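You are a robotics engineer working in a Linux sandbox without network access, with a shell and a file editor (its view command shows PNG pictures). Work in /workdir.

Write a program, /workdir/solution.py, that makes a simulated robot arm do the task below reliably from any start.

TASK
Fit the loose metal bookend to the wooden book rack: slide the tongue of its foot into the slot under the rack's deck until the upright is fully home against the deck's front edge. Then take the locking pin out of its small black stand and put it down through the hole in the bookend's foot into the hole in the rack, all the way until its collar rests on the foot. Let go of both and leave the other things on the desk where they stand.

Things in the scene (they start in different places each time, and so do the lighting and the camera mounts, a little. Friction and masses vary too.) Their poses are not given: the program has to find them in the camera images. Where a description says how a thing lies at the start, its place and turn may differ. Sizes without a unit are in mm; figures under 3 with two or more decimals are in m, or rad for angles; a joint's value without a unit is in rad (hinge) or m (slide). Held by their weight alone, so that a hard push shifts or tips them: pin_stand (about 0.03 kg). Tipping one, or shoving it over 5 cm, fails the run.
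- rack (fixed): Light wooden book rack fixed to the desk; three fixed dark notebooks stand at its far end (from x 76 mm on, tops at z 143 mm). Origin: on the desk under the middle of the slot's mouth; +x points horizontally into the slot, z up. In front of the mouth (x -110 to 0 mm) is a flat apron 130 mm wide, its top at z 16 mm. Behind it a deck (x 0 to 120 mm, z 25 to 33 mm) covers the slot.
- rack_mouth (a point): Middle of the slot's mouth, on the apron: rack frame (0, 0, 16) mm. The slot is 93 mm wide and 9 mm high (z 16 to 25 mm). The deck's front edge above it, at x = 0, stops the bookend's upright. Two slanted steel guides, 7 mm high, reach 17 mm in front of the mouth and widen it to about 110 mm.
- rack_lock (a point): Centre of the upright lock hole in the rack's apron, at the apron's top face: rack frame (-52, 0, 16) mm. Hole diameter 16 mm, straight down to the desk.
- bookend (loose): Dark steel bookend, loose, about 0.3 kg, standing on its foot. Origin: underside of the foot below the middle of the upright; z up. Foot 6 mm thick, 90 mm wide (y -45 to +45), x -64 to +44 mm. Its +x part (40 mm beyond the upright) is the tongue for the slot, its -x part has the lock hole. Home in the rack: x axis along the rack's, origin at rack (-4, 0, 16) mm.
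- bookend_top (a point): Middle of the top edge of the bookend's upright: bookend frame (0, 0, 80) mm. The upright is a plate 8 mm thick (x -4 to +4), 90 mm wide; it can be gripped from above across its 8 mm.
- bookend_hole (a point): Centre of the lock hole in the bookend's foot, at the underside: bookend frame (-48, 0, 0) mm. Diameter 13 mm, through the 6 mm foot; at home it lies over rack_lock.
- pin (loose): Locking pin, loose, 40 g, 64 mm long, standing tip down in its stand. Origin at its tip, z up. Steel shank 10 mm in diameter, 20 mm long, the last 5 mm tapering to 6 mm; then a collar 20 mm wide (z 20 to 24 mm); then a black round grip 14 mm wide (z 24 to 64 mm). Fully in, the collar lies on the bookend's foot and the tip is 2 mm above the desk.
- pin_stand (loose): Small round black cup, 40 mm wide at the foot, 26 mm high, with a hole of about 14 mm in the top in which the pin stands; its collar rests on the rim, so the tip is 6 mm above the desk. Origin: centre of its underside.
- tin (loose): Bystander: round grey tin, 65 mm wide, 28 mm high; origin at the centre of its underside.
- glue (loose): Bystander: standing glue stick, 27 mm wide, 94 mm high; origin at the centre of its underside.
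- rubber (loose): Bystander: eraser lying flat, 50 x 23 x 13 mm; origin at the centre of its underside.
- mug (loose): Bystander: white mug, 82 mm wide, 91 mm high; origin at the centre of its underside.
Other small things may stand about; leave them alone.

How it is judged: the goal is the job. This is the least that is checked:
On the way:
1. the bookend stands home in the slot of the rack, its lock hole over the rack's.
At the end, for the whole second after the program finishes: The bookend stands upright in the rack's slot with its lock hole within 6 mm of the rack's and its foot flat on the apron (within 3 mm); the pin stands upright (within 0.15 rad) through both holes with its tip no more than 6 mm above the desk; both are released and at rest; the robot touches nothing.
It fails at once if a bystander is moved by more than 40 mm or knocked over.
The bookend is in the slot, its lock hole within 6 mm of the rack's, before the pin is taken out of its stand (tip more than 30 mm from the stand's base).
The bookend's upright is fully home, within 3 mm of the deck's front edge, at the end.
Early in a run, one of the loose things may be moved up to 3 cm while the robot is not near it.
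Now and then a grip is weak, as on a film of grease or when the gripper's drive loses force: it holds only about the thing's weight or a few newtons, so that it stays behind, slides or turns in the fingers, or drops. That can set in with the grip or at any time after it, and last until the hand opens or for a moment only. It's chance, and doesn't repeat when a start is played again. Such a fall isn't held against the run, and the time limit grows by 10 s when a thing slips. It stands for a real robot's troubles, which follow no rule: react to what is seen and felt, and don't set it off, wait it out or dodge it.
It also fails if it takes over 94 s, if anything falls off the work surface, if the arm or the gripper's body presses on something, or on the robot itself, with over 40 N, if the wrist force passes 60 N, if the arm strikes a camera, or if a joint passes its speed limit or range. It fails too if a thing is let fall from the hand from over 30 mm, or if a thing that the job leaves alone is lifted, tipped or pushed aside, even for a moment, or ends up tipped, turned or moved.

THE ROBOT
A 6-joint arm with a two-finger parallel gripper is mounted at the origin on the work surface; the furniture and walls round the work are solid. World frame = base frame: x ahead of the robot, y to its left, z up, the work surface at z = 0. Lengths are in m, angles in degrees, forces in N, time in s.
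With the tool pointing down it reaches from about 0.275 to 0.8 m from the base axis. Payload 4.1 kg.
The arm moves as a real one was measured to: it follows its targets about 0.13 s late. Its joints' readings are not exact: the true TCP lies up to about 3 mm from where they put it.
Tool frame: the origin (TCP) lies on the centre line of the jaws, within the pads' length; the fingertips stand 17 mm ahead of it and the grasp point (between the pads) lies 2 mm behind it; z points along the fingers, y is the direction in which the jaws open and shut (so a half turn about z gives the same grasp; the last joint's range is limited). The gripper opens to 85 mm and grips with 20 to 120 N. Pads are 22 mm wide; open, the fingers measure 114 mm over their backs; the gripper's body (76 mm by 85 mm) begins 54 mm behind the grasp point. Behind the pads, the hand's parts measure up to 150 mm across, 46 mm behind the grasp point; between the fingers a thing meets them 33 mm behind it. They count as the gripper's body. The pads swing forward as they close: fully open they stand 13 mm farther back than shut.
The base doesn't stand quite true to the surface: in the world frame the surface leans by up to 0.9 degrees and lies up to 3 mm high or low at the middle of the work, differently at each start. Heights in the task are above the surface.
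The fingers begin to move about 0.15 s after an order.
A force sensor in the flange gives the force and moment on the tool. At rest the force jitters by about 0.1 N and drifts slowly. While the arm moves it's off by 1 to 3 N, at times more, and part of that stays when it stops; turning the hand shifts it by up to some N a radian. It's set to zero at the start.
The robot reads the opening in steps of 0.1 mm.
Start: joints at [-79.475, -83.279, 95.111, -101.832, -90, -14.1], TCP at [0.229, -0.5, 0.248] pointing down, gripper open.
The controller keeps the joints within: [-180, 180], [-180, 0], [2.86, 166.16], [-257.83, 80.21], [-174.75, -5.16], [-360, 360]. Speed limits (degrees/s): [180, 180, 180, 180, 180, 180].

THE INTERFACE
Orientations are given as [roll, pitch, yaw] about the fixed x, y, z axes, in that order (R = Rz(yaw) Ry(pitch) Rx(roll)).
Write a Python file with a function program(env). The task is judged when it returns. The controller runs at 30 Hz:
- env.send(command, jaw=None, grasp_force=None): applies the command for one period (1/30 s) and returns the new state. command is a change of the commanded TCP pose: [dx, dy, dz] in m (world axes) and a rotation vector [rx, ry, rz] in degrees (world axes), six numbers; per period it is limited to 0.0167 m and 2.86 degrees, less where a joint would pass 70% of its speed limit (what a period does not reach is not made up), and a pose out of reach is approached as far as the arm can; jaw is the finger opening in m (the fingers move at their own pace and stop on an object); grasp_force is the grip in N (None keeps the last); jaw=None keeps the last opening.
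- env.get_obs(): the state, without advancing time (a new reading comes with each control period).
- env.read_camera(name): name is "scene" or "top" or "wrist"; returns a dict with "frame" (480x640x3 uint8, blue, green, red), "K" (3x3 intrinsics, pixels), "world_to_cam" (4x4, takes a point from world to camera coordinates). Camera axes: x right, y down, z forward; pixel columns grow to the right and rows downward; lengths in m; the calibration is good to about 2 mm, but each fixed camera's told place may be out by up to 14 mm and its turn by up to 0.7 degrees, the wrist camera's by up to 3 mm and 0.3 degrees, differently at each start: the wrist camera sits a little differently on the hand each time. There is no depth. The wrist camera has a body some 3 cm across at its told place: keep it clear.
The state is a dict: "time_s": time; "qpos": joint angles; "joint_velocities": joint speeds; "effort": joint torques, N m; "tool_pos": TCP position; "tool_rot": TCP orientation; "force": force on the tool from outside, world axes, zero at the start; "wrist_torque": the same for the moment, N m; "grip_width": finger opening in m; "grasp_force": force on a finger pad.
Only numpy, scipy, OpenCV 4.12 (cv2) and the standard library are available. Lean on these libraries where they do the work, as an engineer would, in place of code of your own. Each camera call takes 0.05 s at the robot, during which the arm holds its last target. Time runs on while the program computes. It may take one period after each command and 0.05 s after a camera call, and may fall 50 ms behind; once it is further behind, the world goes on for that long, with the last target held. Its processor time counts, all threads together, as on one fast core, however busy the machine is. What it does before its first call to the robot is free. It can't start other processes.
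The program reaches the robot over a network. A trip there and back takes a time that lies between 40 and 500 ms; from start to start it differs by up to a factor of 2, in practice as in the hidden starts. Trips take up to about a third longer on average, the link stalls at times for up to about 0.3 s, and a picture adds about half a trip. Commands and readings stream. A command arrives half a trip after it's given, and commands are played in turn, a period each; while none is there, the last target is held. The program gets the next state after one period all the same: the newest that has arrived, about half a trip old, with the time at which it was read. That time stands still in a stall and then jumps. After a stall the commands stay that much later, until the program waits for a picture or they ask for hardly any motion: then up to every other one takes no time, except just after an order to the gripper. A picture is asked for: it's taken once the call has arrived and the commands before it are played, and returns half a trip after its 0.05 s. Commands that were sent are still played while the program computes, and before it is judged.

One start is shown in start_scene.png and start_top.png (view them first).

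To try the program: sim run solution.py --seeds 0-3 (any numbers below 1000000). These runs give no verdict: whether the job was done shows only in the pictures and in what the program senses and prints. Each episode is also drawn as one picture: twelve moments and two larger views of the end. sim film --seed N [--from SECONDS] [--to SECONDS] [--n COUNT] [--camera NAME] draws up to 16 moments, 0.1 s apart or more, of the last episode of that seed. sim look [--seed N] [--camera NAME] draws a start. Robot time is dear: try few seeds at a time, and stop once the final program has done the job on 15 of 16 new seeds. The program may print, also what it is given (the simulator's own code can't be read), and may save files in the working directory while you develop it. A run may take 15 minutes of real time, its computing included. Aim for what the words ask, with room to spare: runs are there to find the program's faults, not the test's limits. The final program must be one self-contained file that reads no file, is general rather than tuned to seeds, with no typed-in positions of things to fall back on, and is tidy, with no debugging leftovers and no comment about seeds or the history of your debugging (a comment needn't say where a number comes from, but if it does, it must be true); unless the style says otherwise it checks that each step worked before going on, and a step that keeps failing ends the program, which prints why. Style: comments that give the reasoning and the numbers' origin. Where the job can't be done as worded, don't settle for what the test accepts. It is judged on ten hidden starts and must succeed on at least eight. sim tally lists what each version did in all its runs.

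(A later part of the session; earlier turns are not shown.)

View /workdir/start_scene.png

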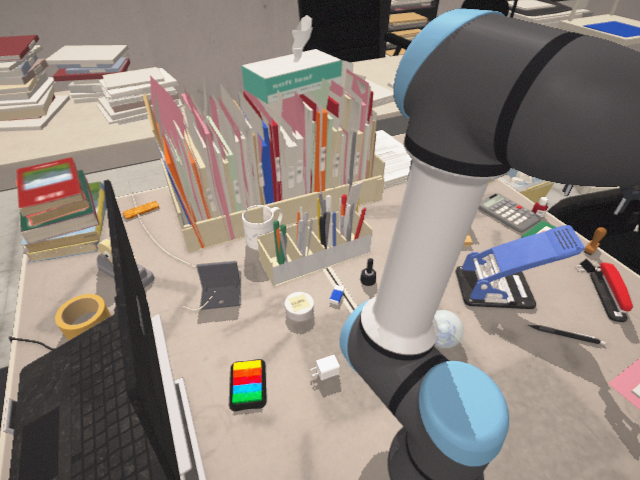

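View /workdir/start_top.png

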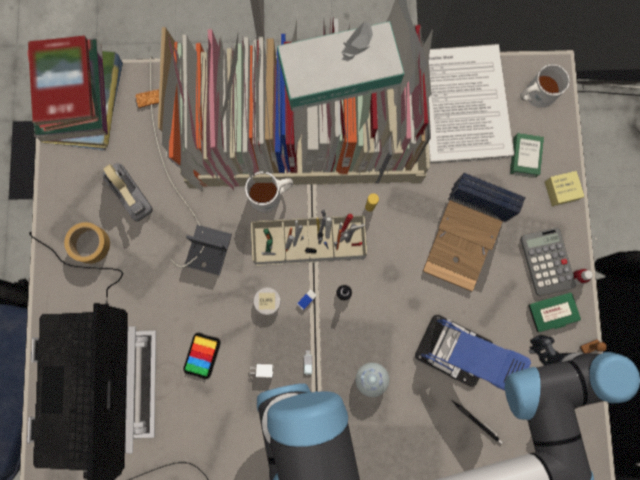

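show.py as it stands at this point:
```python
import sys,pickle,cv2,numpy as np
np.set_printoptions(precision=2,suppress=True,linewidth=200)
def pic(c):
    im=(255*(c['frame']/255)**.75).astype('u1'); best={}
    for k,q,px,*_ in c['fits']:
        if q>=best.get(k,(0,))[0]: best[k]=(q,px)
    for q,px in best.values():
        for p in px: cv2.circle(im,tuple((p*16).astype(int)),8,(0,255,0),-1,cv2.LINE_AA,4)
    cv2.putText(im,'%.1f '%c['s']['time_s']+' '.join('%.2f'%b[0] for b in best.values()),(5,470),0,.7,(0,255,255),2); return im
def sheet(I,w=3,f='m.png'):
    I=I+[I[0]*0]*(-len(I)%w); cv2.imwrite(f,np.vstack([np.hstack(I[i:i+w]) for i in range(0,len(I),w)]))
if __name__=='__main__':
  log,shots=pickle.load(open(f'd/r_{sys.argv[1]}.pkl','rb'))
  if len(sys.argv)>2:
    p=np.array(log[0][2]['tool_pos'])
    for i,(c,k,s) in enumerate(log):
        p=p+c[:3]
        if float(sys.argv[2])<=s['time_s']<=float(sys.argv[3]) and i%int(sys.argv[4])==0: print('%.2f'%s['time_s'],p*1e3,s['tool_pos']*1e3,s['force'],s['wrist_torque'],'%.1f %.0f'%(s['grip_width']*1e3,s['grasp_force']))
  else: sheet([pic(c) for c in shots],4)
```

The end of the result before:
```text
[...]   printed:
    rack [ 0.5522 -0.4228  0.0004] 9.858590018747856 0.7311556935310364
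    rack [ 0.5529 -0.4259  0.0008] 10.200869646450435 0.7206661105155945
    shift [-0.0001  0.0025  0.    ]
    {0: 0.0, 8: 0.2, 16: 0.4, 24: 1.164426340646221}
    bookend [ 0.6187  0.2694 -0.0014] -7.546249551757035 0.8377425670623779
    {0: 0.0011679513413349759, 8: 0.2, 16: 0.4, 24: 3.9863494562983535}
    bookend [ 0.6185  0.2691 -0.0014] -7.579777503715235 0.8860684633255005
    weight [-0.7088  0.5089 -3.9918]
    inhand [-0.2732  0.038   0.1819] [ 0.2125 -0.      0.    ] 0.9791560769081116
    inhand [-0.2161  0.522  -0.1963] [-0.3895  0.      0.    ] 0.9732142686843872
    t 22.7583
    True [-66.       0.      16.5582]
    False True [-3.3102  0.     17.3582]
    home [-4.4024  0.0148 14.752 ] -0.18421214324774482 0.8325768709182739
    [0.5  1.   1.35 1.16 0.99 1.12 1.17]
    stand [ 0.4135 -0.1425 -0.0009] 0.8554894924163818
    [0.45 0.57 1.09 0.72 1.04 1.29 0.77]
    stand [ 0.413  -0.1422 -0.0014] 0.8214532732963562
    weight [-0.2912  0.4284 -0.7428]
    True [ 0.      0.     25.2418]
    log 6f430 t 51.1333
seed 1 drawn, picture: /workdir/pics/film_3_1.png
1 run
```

```bash
cd /workdir; python3 show.py 6f430; python3 show.py 6f430 14 17 3;echo; python3 show.py 6f430 23.3 30 2; echo; python3 show.py 6f430 46.5 50 3
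```

View /workdir/m.png

```text
14.08 [618.53 269.12  73.84] [618.39 269.13  61.38] [-0.77 -0.17 -2.43] [-0.02 -0.12 -0.02] 7.0 80
14.19 [618.53 269.12  75.6 ] [618.26 269.05  65.95] [-0.26 -0.79 -1.56] [ 0.   -0.   -0.02] 7.0 80
14.28 [618.53 269.12  75.6 ] [618.43 269.1   71.63] [-3.01 -0.4  -2.03] [ 0.01 -0.01 -0.05] 7.0 80
14.38 [618.53 269.12  75.6 ] [618.5  269.11  74.66] [-2.58 -0.68 -2.66] [ 0.02 -0.01 -0.04] 7.0 80
14.47 [618.53 269.12  75.6 ] [618.42 269.09  75.2 ] [-2.29 -0.09 -3.54] [ 0.   -0.   -0.03] 7.0 80
14.58 [618.53 269.12  75.6 ] [618.39 269.08  75.3 ] [-2.56 -0.13 -3.49] [ 0.01  0.   -0.03] 7.0 80
14.69 [618.53 269.12  75.6 ] [618.37 269.08  75.3 ] [-2.08 -0.43 -3.68] [ 0.02 -0.   -0.03] 7.0 80
14.78 [618.53 269.12  75.6 ] [618.37 269.08  75.31] [-2.1  -0.3  -3.05] [ 0.   -0.   -0.03] 7.0 80
14.88 [618.53 269.12  75.6 ] [618.37 269.09  75.3 ] [-1.97 -0.04 -3.41] [ 0.02 -0.01 -0.04] 7.0 80
14.98 [618.53 269.12  75.6 ] [618.37 269.08  75.31] [-1.98  0.22 -3.32] [ 0.02 -0.   -0.03] 7.0 80
15.08 [618.53 269.12  75.6 ] [618.37 269.08  75.31] [-2.13 -0.38 -3.24] [ 0.01  0.01 -0.03] 7.0 80
15.18 [618.53 269.12  75.6 ] [618.37 269.08  75.31] [-2.11 -0.22 -3.47] [ 0.01 -0.01 -0.03] 7.0 80
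15.28 [618.53 269.12  75.6 ] [618.37 269.08  75.31] [-2.22 -0.5  -3.64] [ 0.01 -0.   -0.03] 7.0 80
15.38 [618.53 269.12  75.6 ] [618.37 269.08  75.3 ] [-1.92 -0.28 -3.24] [ 0.01 -0.01 -0.03] 7.0 80
15.48 [618.53 269.12  75.6 ] [618.37 269.08  75.31] [-2.08 -0.24 -3.42] [ 0.01  0.01 -0.03] 7.0 80
15.58 [618.53 269.12  75.6 ] [618.37 269.09  75.31] [-2.38 -0.72 -3.32] [ 0.01  0.   -0.03] 7.0 80
15.68 [618.53 269.12  75.6 ] [618.37 269.08  75.31] [-2.19  0.02 -3.35] [ 0.01 -0.01 -0.04] 7.0 80
15.79 [618.53 269.12  75.6 ] [618.37 269.08  75.31] [-1.89 -0.25 -3.29] [ 0.01 -0.01 -0.03] 7.0 80
15.88 [618.53 269.12  75.6 ] [618.37 269.08  75.31] [-2.27 -0.15 -3.33] [ 0.01 -0.   -0.04] 7.0 80
15.98 [618.53 269.12  75.6 ] [618.37 269.09  75.31] [-2.16 -0.05 -3.32] [ 0.01 -0.01 -0.03] 7.0 80
16.09 [618.53 269.12  75.6 ] [618.37 269.08  75.31] [-2.35 -0.26 -3.58] [ 0.01 -0.   -0.03] 7.0 80
16.39 [618.53 269.12  75.6 ] [618.37 269.08  75.31] [-2.38 -0.04 -3.45] [ 0.01 -0.   -0.04] 7.0 80
16.50 [618.53 269.12  75.6 ] [618.37 269.08  75.31] [-2.2  -0.26 -3.27] [ 0.01 -0.   -0.03] 7.0 80
16.59 [618.53 269.12  76.13] [618.37 269.08  75.3 ] [-2.17 -0.27 -3.41] [ 0.01 -0.   -0.04] 7.0 80
16.69 [618.53 269.12  83.91] [618.37 269.08  75.31] [-2.1  -0.37 -3.09] [ 0.01  0.   -0.03] 7.0 80
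16.79 [618.53 269.12  99.64] [618.25 269.05  76.4 ] [-2.13 -0.52 -4.2 ] [ 0.   -0.02 -0.02] 7.0 80
16.89 [618.53 269.12 120.49] [618.16 269.02  83.27] [-1.07 -0.79 -4.08] [ 0.01  0.   -0.02] 7.0 80
16.98 [618.53 269.12 142.69] [618.3  269.06  95.9 ] [-2.79 -0.88 -1.5 ] [-0.01 -0.01 -0.03] 7.0 80

23.30 [ 485.9  -436.48   83.1 ] [ 485.8  -436.35   84.54] [-0.34  0.3  -1.56] [-0.02 -0.   -0.  ] 7.0 80
23.36 [ 485.9  -436.48   82.56] [ 485.8  -436.36   84.08] [-0.82  0.09 -1.75] [-0.01 -0.01 -0.  ] 7.0 80
23.43 [ 485.9  -436.48   82.03] [ 485.8  -436.35   83.54] [-0.33  0.17 -1.98] [-0.01 -0.   -0.  ] 7.0 80
23.49 [ 485.9  -436.48   81.5 ] [ 485.81 -436.35   83.02] [-0.39 -0.43 -1.93] [-0.    0.   -0.01] 7.0 80
23.56 [ 485.9  -436.48   80.96] [ 485.8  -436.35   82.48] [-0.75  0.46 -2.21] [-0.    0.01 -0.01] 7.0 80
23.63 [ 485.9  -436.48   80.43] [ 485.8  -436.34   81.88] [-0.85 -0.09 -2.29] [-0.01 -0.   -0.  ] 7.0 80
23.69 [ 485.9  -436.48   79.9 ] [ 485.81 -436.35   81.42] [ 0.03  0.17 -2.48] [-0.01 -0.   -0.  ] 7.0 80
23.76 [ 485.9  -436.48   79.36] [ 485.79 -436.35   80.88] [-0.25 -0.09 -2.  ] [-0.01 -0.01 -0.  ] 7.0 80
23.82 [ 485.9  -436.48   78.83] [ 485.8  -436.35   80.35] [ 0.69 -0.84 -2.1 ] [-0.02 -0.    0.01] 7.0 80
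23.89 [ 485.9  -436.48   78.3 ] [ 485.8  -436.35   79.82] [-0.08 -0.29 -2.2 ] [-0.   -0.01  0.  ] 7.0 80
23.96 [ 485.9  -436.48   77.76] [ 485.84 -436.4    79.37] [0.24 0.38 1.29] [ 0.18  0.12 -0.02] 7.0 81
24.02 [ 485.9  -436.48   79.65] [ 485.97 -436.49   79.2 ] [-0.37  2.38  6.64] [ 0.68  0.44 -0.08] 7.0 82
24.09 [ 485.9  -436.48   79.65] [ 486.08 -436.57   79.06] [-1.    2.93 11.3 ] [ 1.01  0.72 -0.11] 7.0 82
24.16 [ 485.9  -436.48   79.65] [ 486.01 -436.55   79.25] [-1.97  0.68  4.26] [ 0.43  0.52 -0.05] 7.0 81
24.23 [ 485.9  -436.48   79.65] [ 485.9  -436.47   79.42] [-1.15  0.19  0.02] [0.04 0.17 0.  ] 7.0 81
24.29 [ 485.9  -436.48   79.65] [ 485.85 -436.46   79.47] [-1.02 -0.48 -0.88] [-0.06  0.06 -0.01] 7.0 80
24.37 [ 485.9  -436.48   79.65] [ 485.85 -436.43   79.5 ] [-0.48 -0.01 -1.17] [-0.05  0.02 -0.01] 7.0 80
24.43 [ 485.9  -436.48   79.77] [ 485.84 -436.42   79.49] [-0.66 -0.18 -1.43] [-0.05  0.02 -0.01] 7.0 80
24.49 [ 485.9  -436.48   80.34] [ 485.84 -436.42   79.49] [-0.6   0.1  -1.31] [-0.04  0.02 -0.  ] 7.0 80
24.56 [ 485.9  -436.48   80.45] [ 485.83 -436.42   79.5 ] [-0.96 -0.05 -1.4 ] [-0.05  0.01 -0.02] 7.0 80
24.62 [ 487.22 -436.24   80.45] [ 485.8  -436.36   79.6 ] [-1.16  0.52 -2.75] [-0.01  0.01 -0.01] 7.0 80
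24.69 [ 488.53 -436.01   80.45] [ 485.79 -436.34   79.87] [-0.86  0.47 -2.39] [-0.01 -0.   -0.01] 7.0 80
24.76 [ 489.84 -435.77   80.45] [ 486.09 -436.27   80.07] [-0.84  0.52 -2.4 ] [-0.01  0.04 -0.01] 7.0 80
24.82 [ 491.15 -435.53   80.45] [ 486.89 -436.16   80.15] [-1.01  0.36 -2.65] [-0.    0.02 -0.02] 7.0 80
24.89 [ 492.46 -435.3    80.45] [ 488.02 -435.96   80.18] [-0.63 -0.44 -2.45] [-0.01  0.01 -0.01] 7.0 80
24.97 [ 493.78 -435.06   80.45] [ 489.44 -435.71   80.18] [-0.68 -0.11 -3.41] [ 0.01  0.01 -0.02] 7.0 80
25.02 [ 495.09 -434.82   80.45] [ 490.58 -435.5    80.18] [-0.24 -0.24 -2.27] [-0.01  0.01 -0.  ] 7.0 80
25.09 [ 496.4  -434.59   80.45] [ 491.89 -435.25   80.17] [ 0.16 -0.11 -2.03] [ 0. -0. -0.] 7.0 80
25.16 [ 497.71 -434.35   80.45] [ 493.19 -435.03   80.17] [-0.49  0.13 -2.26] [-0.    0.   -0.02] 7.0 80
25.23 [ 499.03 -434.12   80.45] [ 494.51 -434.79   80.17] [-1.32  0.1  -2.17] [-0.   -0.01 -0.02] 7.0 80
25.30 [ 500.34 -433.88   80.45] [ 495.98 -434.52   80.17] [-0.64  0.17 -2.2 ] [ 0.  0. -0.] 7.0 80
25.36 [ 501.65 -433.64   80.45] [ 497.13 -434.32   80.18] [-0.89  0.42 -3.33] [ 0.   -0.   -0.01] 7.0 80
25.43 [ 502.96 -433.41   80.45] [ 498.44 -434.08   80.17] [-1.67 -0.07 -2.02] [ 0.    0.   -0.01] 7.0 80
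25.49 [ 504.27 -433.17   80.45] [ 499.75 -433.85   80.18] [-0.88 -0.29 -3.17] [-0.    0.   -0.02] 7.0 80
25.56 [ 505.59 -432.94   80.45] [ 501.06 -433.61   80.18] [-0.77 -0.36 -3.27] [ 0.01 -0.   -0.01] 7.0 80
25.62 [ 506.9  -432.7    80.45] [ 502.38 -433.37   80.17] [-0.65 -0.66 -2.98] [ 0.    0.   -0.02] 7.0 80
25.69 [ 508.21 -432.46   80.45] [ 503.69 -433.13   80.17] [-0.09  0.49 -2.88] [ 0.01 -0.   -0.01] 7.0 80
25.76 [ 509.52 -432.23   80.45] [ 505.   -432.9    80.17] [-0.77 -0.23 -2.7 ] [-0.   -0.   -0.01] 7.0 80
25.82 [ 510.84 -431.99   80.45] [ 506.31 -432.66   80.16] [-1.01  0.16 -2.2 ] [ 0.    0.   -0.02] 7.0 80
25.89 [ 512.15 -431.76   80.45] [ 507.62 -432.43   80.17] [-1.35  0.43 -2.99] [ 0.01  0.01 -0.02] 7.0 80
25.96 [ 513.46 -431.52   80.45] [ 508.94 -432.19   80.17] [-0.27 -0.32 -2.32] [-0. -0.  0.] 7.0 80
26.02 [ 514.77 -431.28   80.45] [ 510.25 -431.95   80.17] [-0.62 -0.67 -2.89] [-0.01 -0.01 -0.01] 7.0 80
26.09 [ 516.08 -431.05   80.45] [ 511.56 -431.72   80.17] [-0.33 -0.87 -2.66] [ 0.01  0.01 -0.02] 7.0 80
26.16 [ 517.4  -430.81   80.45] [ 512.87 -431.48   80.16] [-1.77 -0.39 -2.86] [-0.01  0.01 -0.03] 7.0 80
26.23 [ 518.71 -430.57   80.45] [ 514.18 -431.25   80.17] [-0.5   0.33 -2.87] [ 0.   -0.   -0.01] 7.0 80
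26.29 [ 520.02 -430.34   80.45] [ 515.5  -431.01   80.17] [-0.5  -0.44 -2.83] [ 0. -0. -0.] 7.0 80
26.36 [ 521.33 -430.1    80.45] [ 516.81 -430.78   80.17] [-0.64  0.15 -3.2 ] [-0.   -0.   -0.02] 7.0 80
26.43 [ 522.65 -429.87   80.45] [ 518.11 -430.53   80.16] [-1.23 -0.7  -2.64] [-0.01  0.01 -0.01] 7.0 80
26.49 [ 523.96 -429.63   80.45] [ 519.43 -430.3    80.16] [-1.28 -0.21 -3.54] [ 0.01 -0.   -0.02] 7.0 80
26.56 [ 525.27 -429.39   80.45] [ 520.74 -430.07   80.16] [-1.56 -0.54 -3.28] [ 0.    0.01 -0.01] 7.0 80
26.62 [ 526.58 -429.16   80.45] [ 522.06 -429.83   80.16] [-1.21 -0.12 -2.72] [-0.01 -0.   -0.01] 7.0 80
26.70 [ 527.9  -428.92   80.45] [ 523.53 -429.57   80.16] [-1.53 -0.08 -2.28] [-0.   -0.   -0.03] 7.0 80
26.76 [ 529.21 -428.69   80.45] [ 524.69 -429.36   80.17] [-1.22 -0.65 -2.23] [-0.01 -0.   -0.02] 7.0 80
26.82 [ 530.52 -428.45   80.45] [ 525.99 -429.12   80.17] [-1.6  -0.25 -2.15] [-0.01  0.01 -0.02] 7.0 80
26.89 [ 531.83 -428.21   80.45] [ 527.3  -428.9    80.16] [-1.44  0.15 -2.51] [ 0.    0.   -0.01] 7.0 80
26.97 [ 533.14 -427.98   80.45] [ 528.78 -428.62   80.16] [-1.54 -0.24 -3.12] [ 0.01  0.   -0.02] 7.0 80
27.02 [ 534.46 -427.74   80.45] [ 529.94 -428.41   80.16] [-0.88  0.52 -2.61] [ 0.    0.   -0.01] 7.0 80
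27.09 [ 535.77 -427.5    80.45] [ 531.25 -428.18   80.16] [-0.95 -0.09 -2.56] [-0.01 -0.   -0.01] 7.0 80
27.16 [ 537.08 -427.27   80.45] [ 532.55 -427.95   80.16] [-0.53 -0.65 -2.7 ] [-0.01  0.01 -0.01] 7.0 80
27.23 [ 538.39 -427.03   80.45] [ 534.03 -427.67   80.16] [-0.81 -0.32 -2.63] [ 0.    0.   -0.01] 7.0 80
27.29 [ 539.71 -426.8    80.45] [ 535.17 -427.48   80.16] [-1.13  0.09 -3.21] [ 0.    0.   -0.01] 7.0 80
27.36 [ 541.02 -426.56   80.45] [ 536.49 -427.23   80.16] [-1.39 -0.09 -2.7 ] [-0.   -0.   -0.02] 7.0 80
27.43 [ 541.02 -426.56   80.45] [ 537.8  -426.99   80.16] [-0.74  0.28 -2.33] [-0.01  0.01 -0.01] 7.0 80
27.49 [ 541.02 -426.56   80.45] [ 539.11 -426.77   80.16] [-1.48 -0.59 -2.8 ] [-0.   -0.   -0.01] 7.0 80
27.57 [ 541.02 -426.56   80.45] [ 540.28 -426.54   80.15] [-1.39 -0.06 -2.63] [ 0.   -0.03 -0.03] 7.0 80
27.62 [ 541.02 -426.56   80.45] [ 540.68 -426.47   80.15] [-0.93 -0.23 -2.3 ] [-0.01 -0.01 -0.01] 7.0 80
27.69 [ 541.02 -426.56   80.45] [ 540.83 -426.44   80.15] [-1.11 -0.04 -2.11] [ 0.   -0.01 -0.02] 7.0 80
27.76 [ 541.41 -426.49   80.45] [ 540.89 -426.43   80.16] [-1.31 -0.38 -2.1 ] [-0.01  0.   -0.01] 7.0 80
27.82 [ 541.8  -426.42   80.45] [ 540.9  -426.43   80.15] [-1.28  0.05 -1.78] [-0.01  0.   -0.01] 7.0 80
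27.89 [ 542.2  -426.35   80.45] [ 540.97 -426.43   80.15] [-1.11  0.14 -2.29] [ 0.    0.01 -0.02] 7.0 80
27.97 [ 542.59 -426.28   80.45] [ 541.27 -426.37   80.15] [-1.14  0.28 -2.52] [-0.    0.01 -0.03] 7.0 80
28.02 [ 542.99 -426.21   80.45] [ 541.57 -426.32   80.15] [-0.85  0.15 -2.41] [-0.01 -0.01 -0.01] 7.0 80
28.09 [ 543.38 -426.14   80.45] [ 541.95 -426.26   80.16] [-0.56 -0.14 -2.21] [-0.02  0.   -0.  ] 7.0 80
28.16 [ 543.77 -426.06   80.45] [ 542.34 -426.18   80.15] [-0.57  0.01 -2.57] [-0.    0.   -0.01] 7.0 80
28.23 [ 544.17 -425.99   80.45] [ 542.77 -426.1    80.14] [-0.16 -0.33 -3.07] [ 0.01 -0.01  0.  ] 7.0 80
28.29 [ 544.56 -425.92   80.45] [ 543.13 -426.04   80.16] [-0.12 -0.79 -2.42] [-0.01  0.   -0.  ] 7.0 80
28.36 [ 544.95 -425.85   80.45] [ 543.52 -425.97   80.15] [-0.07 -0.49 -2.71] [-0.01 -0.    0.  ] 7.0 80
28.43 [ 545.35 -425.78   80.45] [ 543.91 -425.9    80.15] [-1.06 -1.27 -2.61] [-0.01  0.   -0.02] 7.0 80
28.49 [ 545.74 -425.71   80.45] [ 544.31 -425.82   80.15] [-0.51 -0.97 -2.19] [-0.02  0.01 -0.01] 7.0 80
28.56 [ 546.14 -425.64   80.45] [ 544.7  -425.75   80.15] [-0.78 -0.86 -2.81] [ 0.    0.01 -0.02] 7.0 80
28.62 [ 546.53 -425.57   80.45] [ 545.09 -425.68   80.15] [-0.86 -0.69 -3.14] [-0.   -0.   -0.01] 7.0 80
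28.69 [ 546.92 -425.5    80.45] [ 545.48 -425.62   80.15] [-1.08 -0.46 -2.99] [ 0.02  0.01 -0.02] 7.0 80
28.77 [ 547.32 -425.43   80.45] [ 545.93 -425.53   80.15] [-0.43 -0.3  -2.68] [-0.    0.   -0.02] 7.0 80
28.82 [ 547.71 -425.36   80.45] [ 546.27 -425.47   80.15] [-0.77 -0.21 -2.97] [ 0.01 -0.   -0.01] 7.0 80
28.89 [ 548.1  -425.28   80.45] [ 546.66 -425.41   80.15] [-1.57  0.01 -2.57] [-0.02  0.26 -0.05] 7.0 80
28.97 [ 548.5  -425.21   80.45] [ 546.91 -425.38   80.1 ] [-3.55 -0.24 -2.71] [-0.05  0.89 -0.12] 7.0 80
29.02 [ 548.89 -425.14   80.45] [ 547.08 -425.39   80.08] [-5.09  0.35 -1.85] [-0.1   1.43 -0.14] 7.0 80
29.09 [ 549.28 -425.07   80.45] [ 547.26 -425.4    80.02] [-7.06 -0.03 -1.59] [-0.13  2.08 -0.13] 7.0 80
29.16 [ 549.68 -425.     80.45] [ 547.44 -425.4    79.98] [-9.14  0.37 -1.38] [-0.17  2.73 -0.12] 7.0 80
29.23 [ 547.6  -425.38   80.45] [ 547.61 -425.41   79.92] [-12.22   0.16  -0.63] [-0.22  3.41 -0.12] 7.0 80
29.29 [ 547.6  -425.38   80.45] [ 547.76 -425.43   79.88] [-14.51  -0.63   0.1 ] [-0.25  4.08 -0.12] 7.0 80
29.35 [ 547.6  -425.38   80.45] [ 547.51 -425.55   79.86] [-10.3   -1.53  -2.59] [-0.42  2.85 -0.13] 7.0 80
29.43 [ 547.6  -425.38   80.45] [ 547.18 -425.54   79.86] [-5.83 -1.41 -3.33] [-0.43  1.48 -0.13] 7.0 80
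29.49 [ 547.6  -425.38   80.45] [ 547.08 -425.5    79.92] [-4.61 -1.09 -3.33] [-0.36  1.22 -0.12] 7.0 80
29.56 [ 547.6  -425.38   80.45] [ 547.04 -425.48   79.95] [-3.83 -0.72 -3.01] [-0.35  1.15 -0.12] 7.0 80
29.62 [ 547.6  -425.38   80.45] [ 547.03 -425.48   79.96] [-4.31 -0.99 -3.22] [-0.34  1.12 -0.12] 7.0 80
29.69 [ 547.6  -425.38   80.45] [ 547.03 -425.48   79.97] [-4.15 -0.92 -3.26] [-0.36  1.12 -0.12] 7.0 80
29.76 [ 547.6  -425.38   80.45] [ 547.02 -425.47   79.97] [-4.18 -1.18 -3.44] [-0.36  1.11 -0.13] 7.0 80
29.82 [ 547.6  -425.38   80.45] [ 547.03 -425.47   79.96] [-4.29 -1.02 -3.34] [-0.36  1.12 -0.12] 7.0 80
29.90 [ 547.6  -425.38   80.45] [ 547.31 -425.42   80.13] [-0.18  0.17 -0.32] [-0.   -0.04 -0.01] 12.9 0
29.96 [ 547.6  -425.38   80.45] [ 547.55 -425.41   80.39] [-0.53  0.36 -0.09] [ 0.   -0.   -0.01] 21.5 0

46.59 [ 499.1  -433.94   74.77] [ 499.07 -433.91   75.51] [-6.44  2.04 -0.46] [ 0.01  0.03 -0.01] 12.7 49
46.69 [ 499.1  -433.94   73.57] [ 499.08 -433.92   75.5 ] [-6.05  2.2  -0.29] [ 0.01  0.04 -0.02] 12.7 49
46.79 [ 499.1  -433.94   72.37] [ 499.09 -433.93   74.89] [-5.56  1.93 -0.21] [ 0.01  0.03 -0.02] 12.7 49
46.89 [ 499.1  -433.94   71.17] [ 499.08 -433.92   73.8 ] [-5.53  1.98 -0.01] [ 0.01  0.03 -0.02] 12.7 49
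46.99 [ 499.1  -433.94   69.97] [ 499.08 -433.91   72.61] [-5.81  1.87  0.51] [ 0.01  0.04 -0.02] 12.7 49
47.09 [ 499.1  -433.94   68.77] [ 499.08 -433.91   71.41] [-5.35  2.06  0.03] [ 0.01  0.04 -0.02] 12.7 49
47.19 [ 499.1  -433.94   67.57] [ 499.08 -433.91   70.22] [-5.93  2.08 -0.09] [ 0.01  0.03 -0.02] 12.7 49
47.29 [ 499.1  -433.94   66.37] [ 499.08 -433.91   69.02] [-5.9   1.62  0.38] [ 0.01  0.03 -0.02] 12.7 49
47.39 [ 499.1  -433.94   65.17] [ 499.07 -433.92   67.81] [-6.18  1.28 -0.27] [ 0.02  0.03 -0.01] 12.7 49
47.49 [ 499.1  -433.94   63.97] [ 499.07 -433.91   66.61] [-5.74  1.59  0.73] [ 0.02  0.04 -0.01] 12.7 49
47.59 [ 499.1  -433.94   62.77] [ 499.08 -433.91   65.41] [-5.51  0.94  0.45] [-0.    0.05 -0.01] 12.7 49
47.69 [ 499.1  -433.94   61.57] [ 499.07 -433.91   64.21] [-5.59  1.61  0.23] [ 0.01  0.04 -0.01] 12.7 49
47.80 [ 499.1  -433.94   60.37] [ 499.07 -433.91   62.92] [-5.15  2.29  0.43] [ 0.01  0.04 -0.03] 12.7 49
47.89 [ 499.1  -433.94   59.17] [ 499.07 -433.91   61.81] [-5.14  2.62  0.7 ] [ 0.01  0.03 -0.04] 12.7 49
47.99 [ 499.1  -433.94   57.97] [ 499.07 -433.91   60.61] [-5.04  2.17  0.39] [ 0.01  0.04 -0.03] 12.7 49
48.09 [ 499.1  -433.94   56.77] [ 499.07 -433.91   59.41] [-4.63  1.53  0.65] [ 0.01  0.04 -0.02] 12.7 49
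48.19 [ 499.1  -433.94   55.57] [ 499.07 -433.91   58.22] [-4.44  1.9   0.  ] [ 0.01  0.03 -0.02] 12.7 49
48.30 [ 499.1  -433.94   54.37] [ 499.08 -433.91   56.92] [-5.35  2.12  0.16] [ 0.01  0.04 -0.03] 12.7 49
48.39 [ 499.1  -433.94   53.17] [ 499.08 -433.91   55.82] [-5.51  2.59 -0.04] [ 0.02  0.03 -0.02] 12.7 49
48.49 [ 499.1  -433.94   51.97] [ 499.07 -433.91   54.62] [-5.82  2.17  0.18] [ 0.    0.03 -0.03] 12.7 49
48.59 [ 499.1  -433.94   50.77] [ 499.07 -433.91   53.41] [-5.36  1.9   0.71] [ 0.01  0.03 -0.01] 12.7 49
48.69 [ 499.1  -433.94   49.57] [ 499.08 -433.91   52.22] [-5.93  2.23 -0.42] [ 0.01  0.03 -0.02] 12.7 49
48.79 [ 499.1  -433.94   48.37] [ 499.07 -433.91   51.01] [-5.19  1.74  0.24] [ 0.01  0.04 -0.01] 12.7 49
48.89 [ 499.1  -433.94   47.17] [ 499.07 -433.91   49.81] [-5.55  1.6   0.47] [ 0.01  0.04 -0.02] 12.7 49
49.00 [ 499.1  -433.94   45.97] [ 499.07 -433.91   48.51] [-5.04  1.45  0.77] [-0.    0.05 -0.02] 12.7 49
49.09 [ 499.1  -433.94   44.77] [ 499.07 -433.92   47.42] [-5.48  1.65  0.93] [ 0.01  0.03 -0.02] 12.7 49
49.19 [ 499.1  -433.94   46.81] [ 499.27 -434.17   46.73] [-6.19  2.88 10.91] [ 0.38  0.37 -0.03] 12.7 50
49.29 [ 499.1  -433.94   46.81] [ 499.6  -434.55   46.48] [-7.57  5.11 21.29] [ 0.79  0.72 -0.03] 12.7 51
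49.39 [ 499.1  -433.94   46.81] [ 499.45 -434.41   46.88] [-4.98  0.81  3.63] [-0.13 -0.08 -0.  ] 12.7 49
49.49 [ 499.1  -433.94   46.81] [ 499.22 -434.1    46.95] [-5.11  1.44  1.36] [-0.06 -0.03 -0.01] 12.7 49
49.60 [ 499.1  -433.94   46.81] [ 499.17 -434.05   46.97] [-5.19  1.5   1.37] [-0.06 -0.01 -0.01] 12.7 49
49.70 [ 499.1  -433.94   46.81] [ 499.17 -434.03   46.96] [-5.2   0.93  1.57] [-0.06 -0.03 -0.01] 12.7 49
49.79 [ 499.1  -433.94   46.81] [ 499.12 -433.98   46.89] [-5.73  1.7   0.18] [ 0.02  0.04 -0.02] 17.5 0
49.89 [ 499.1  -433.94   46.81] [ 499.09 -433.93   46.81] [-5.63  1.31  0.5 ] [ 0.01  0.03 -0.01] 32.3 0
49.99 [ 499.1  -433.94   48.84] [ 499.09 -433.93   46.81] [-5.4   1.37  0.33] [ 0.01  0.04 -0.01] 34.9 0
```

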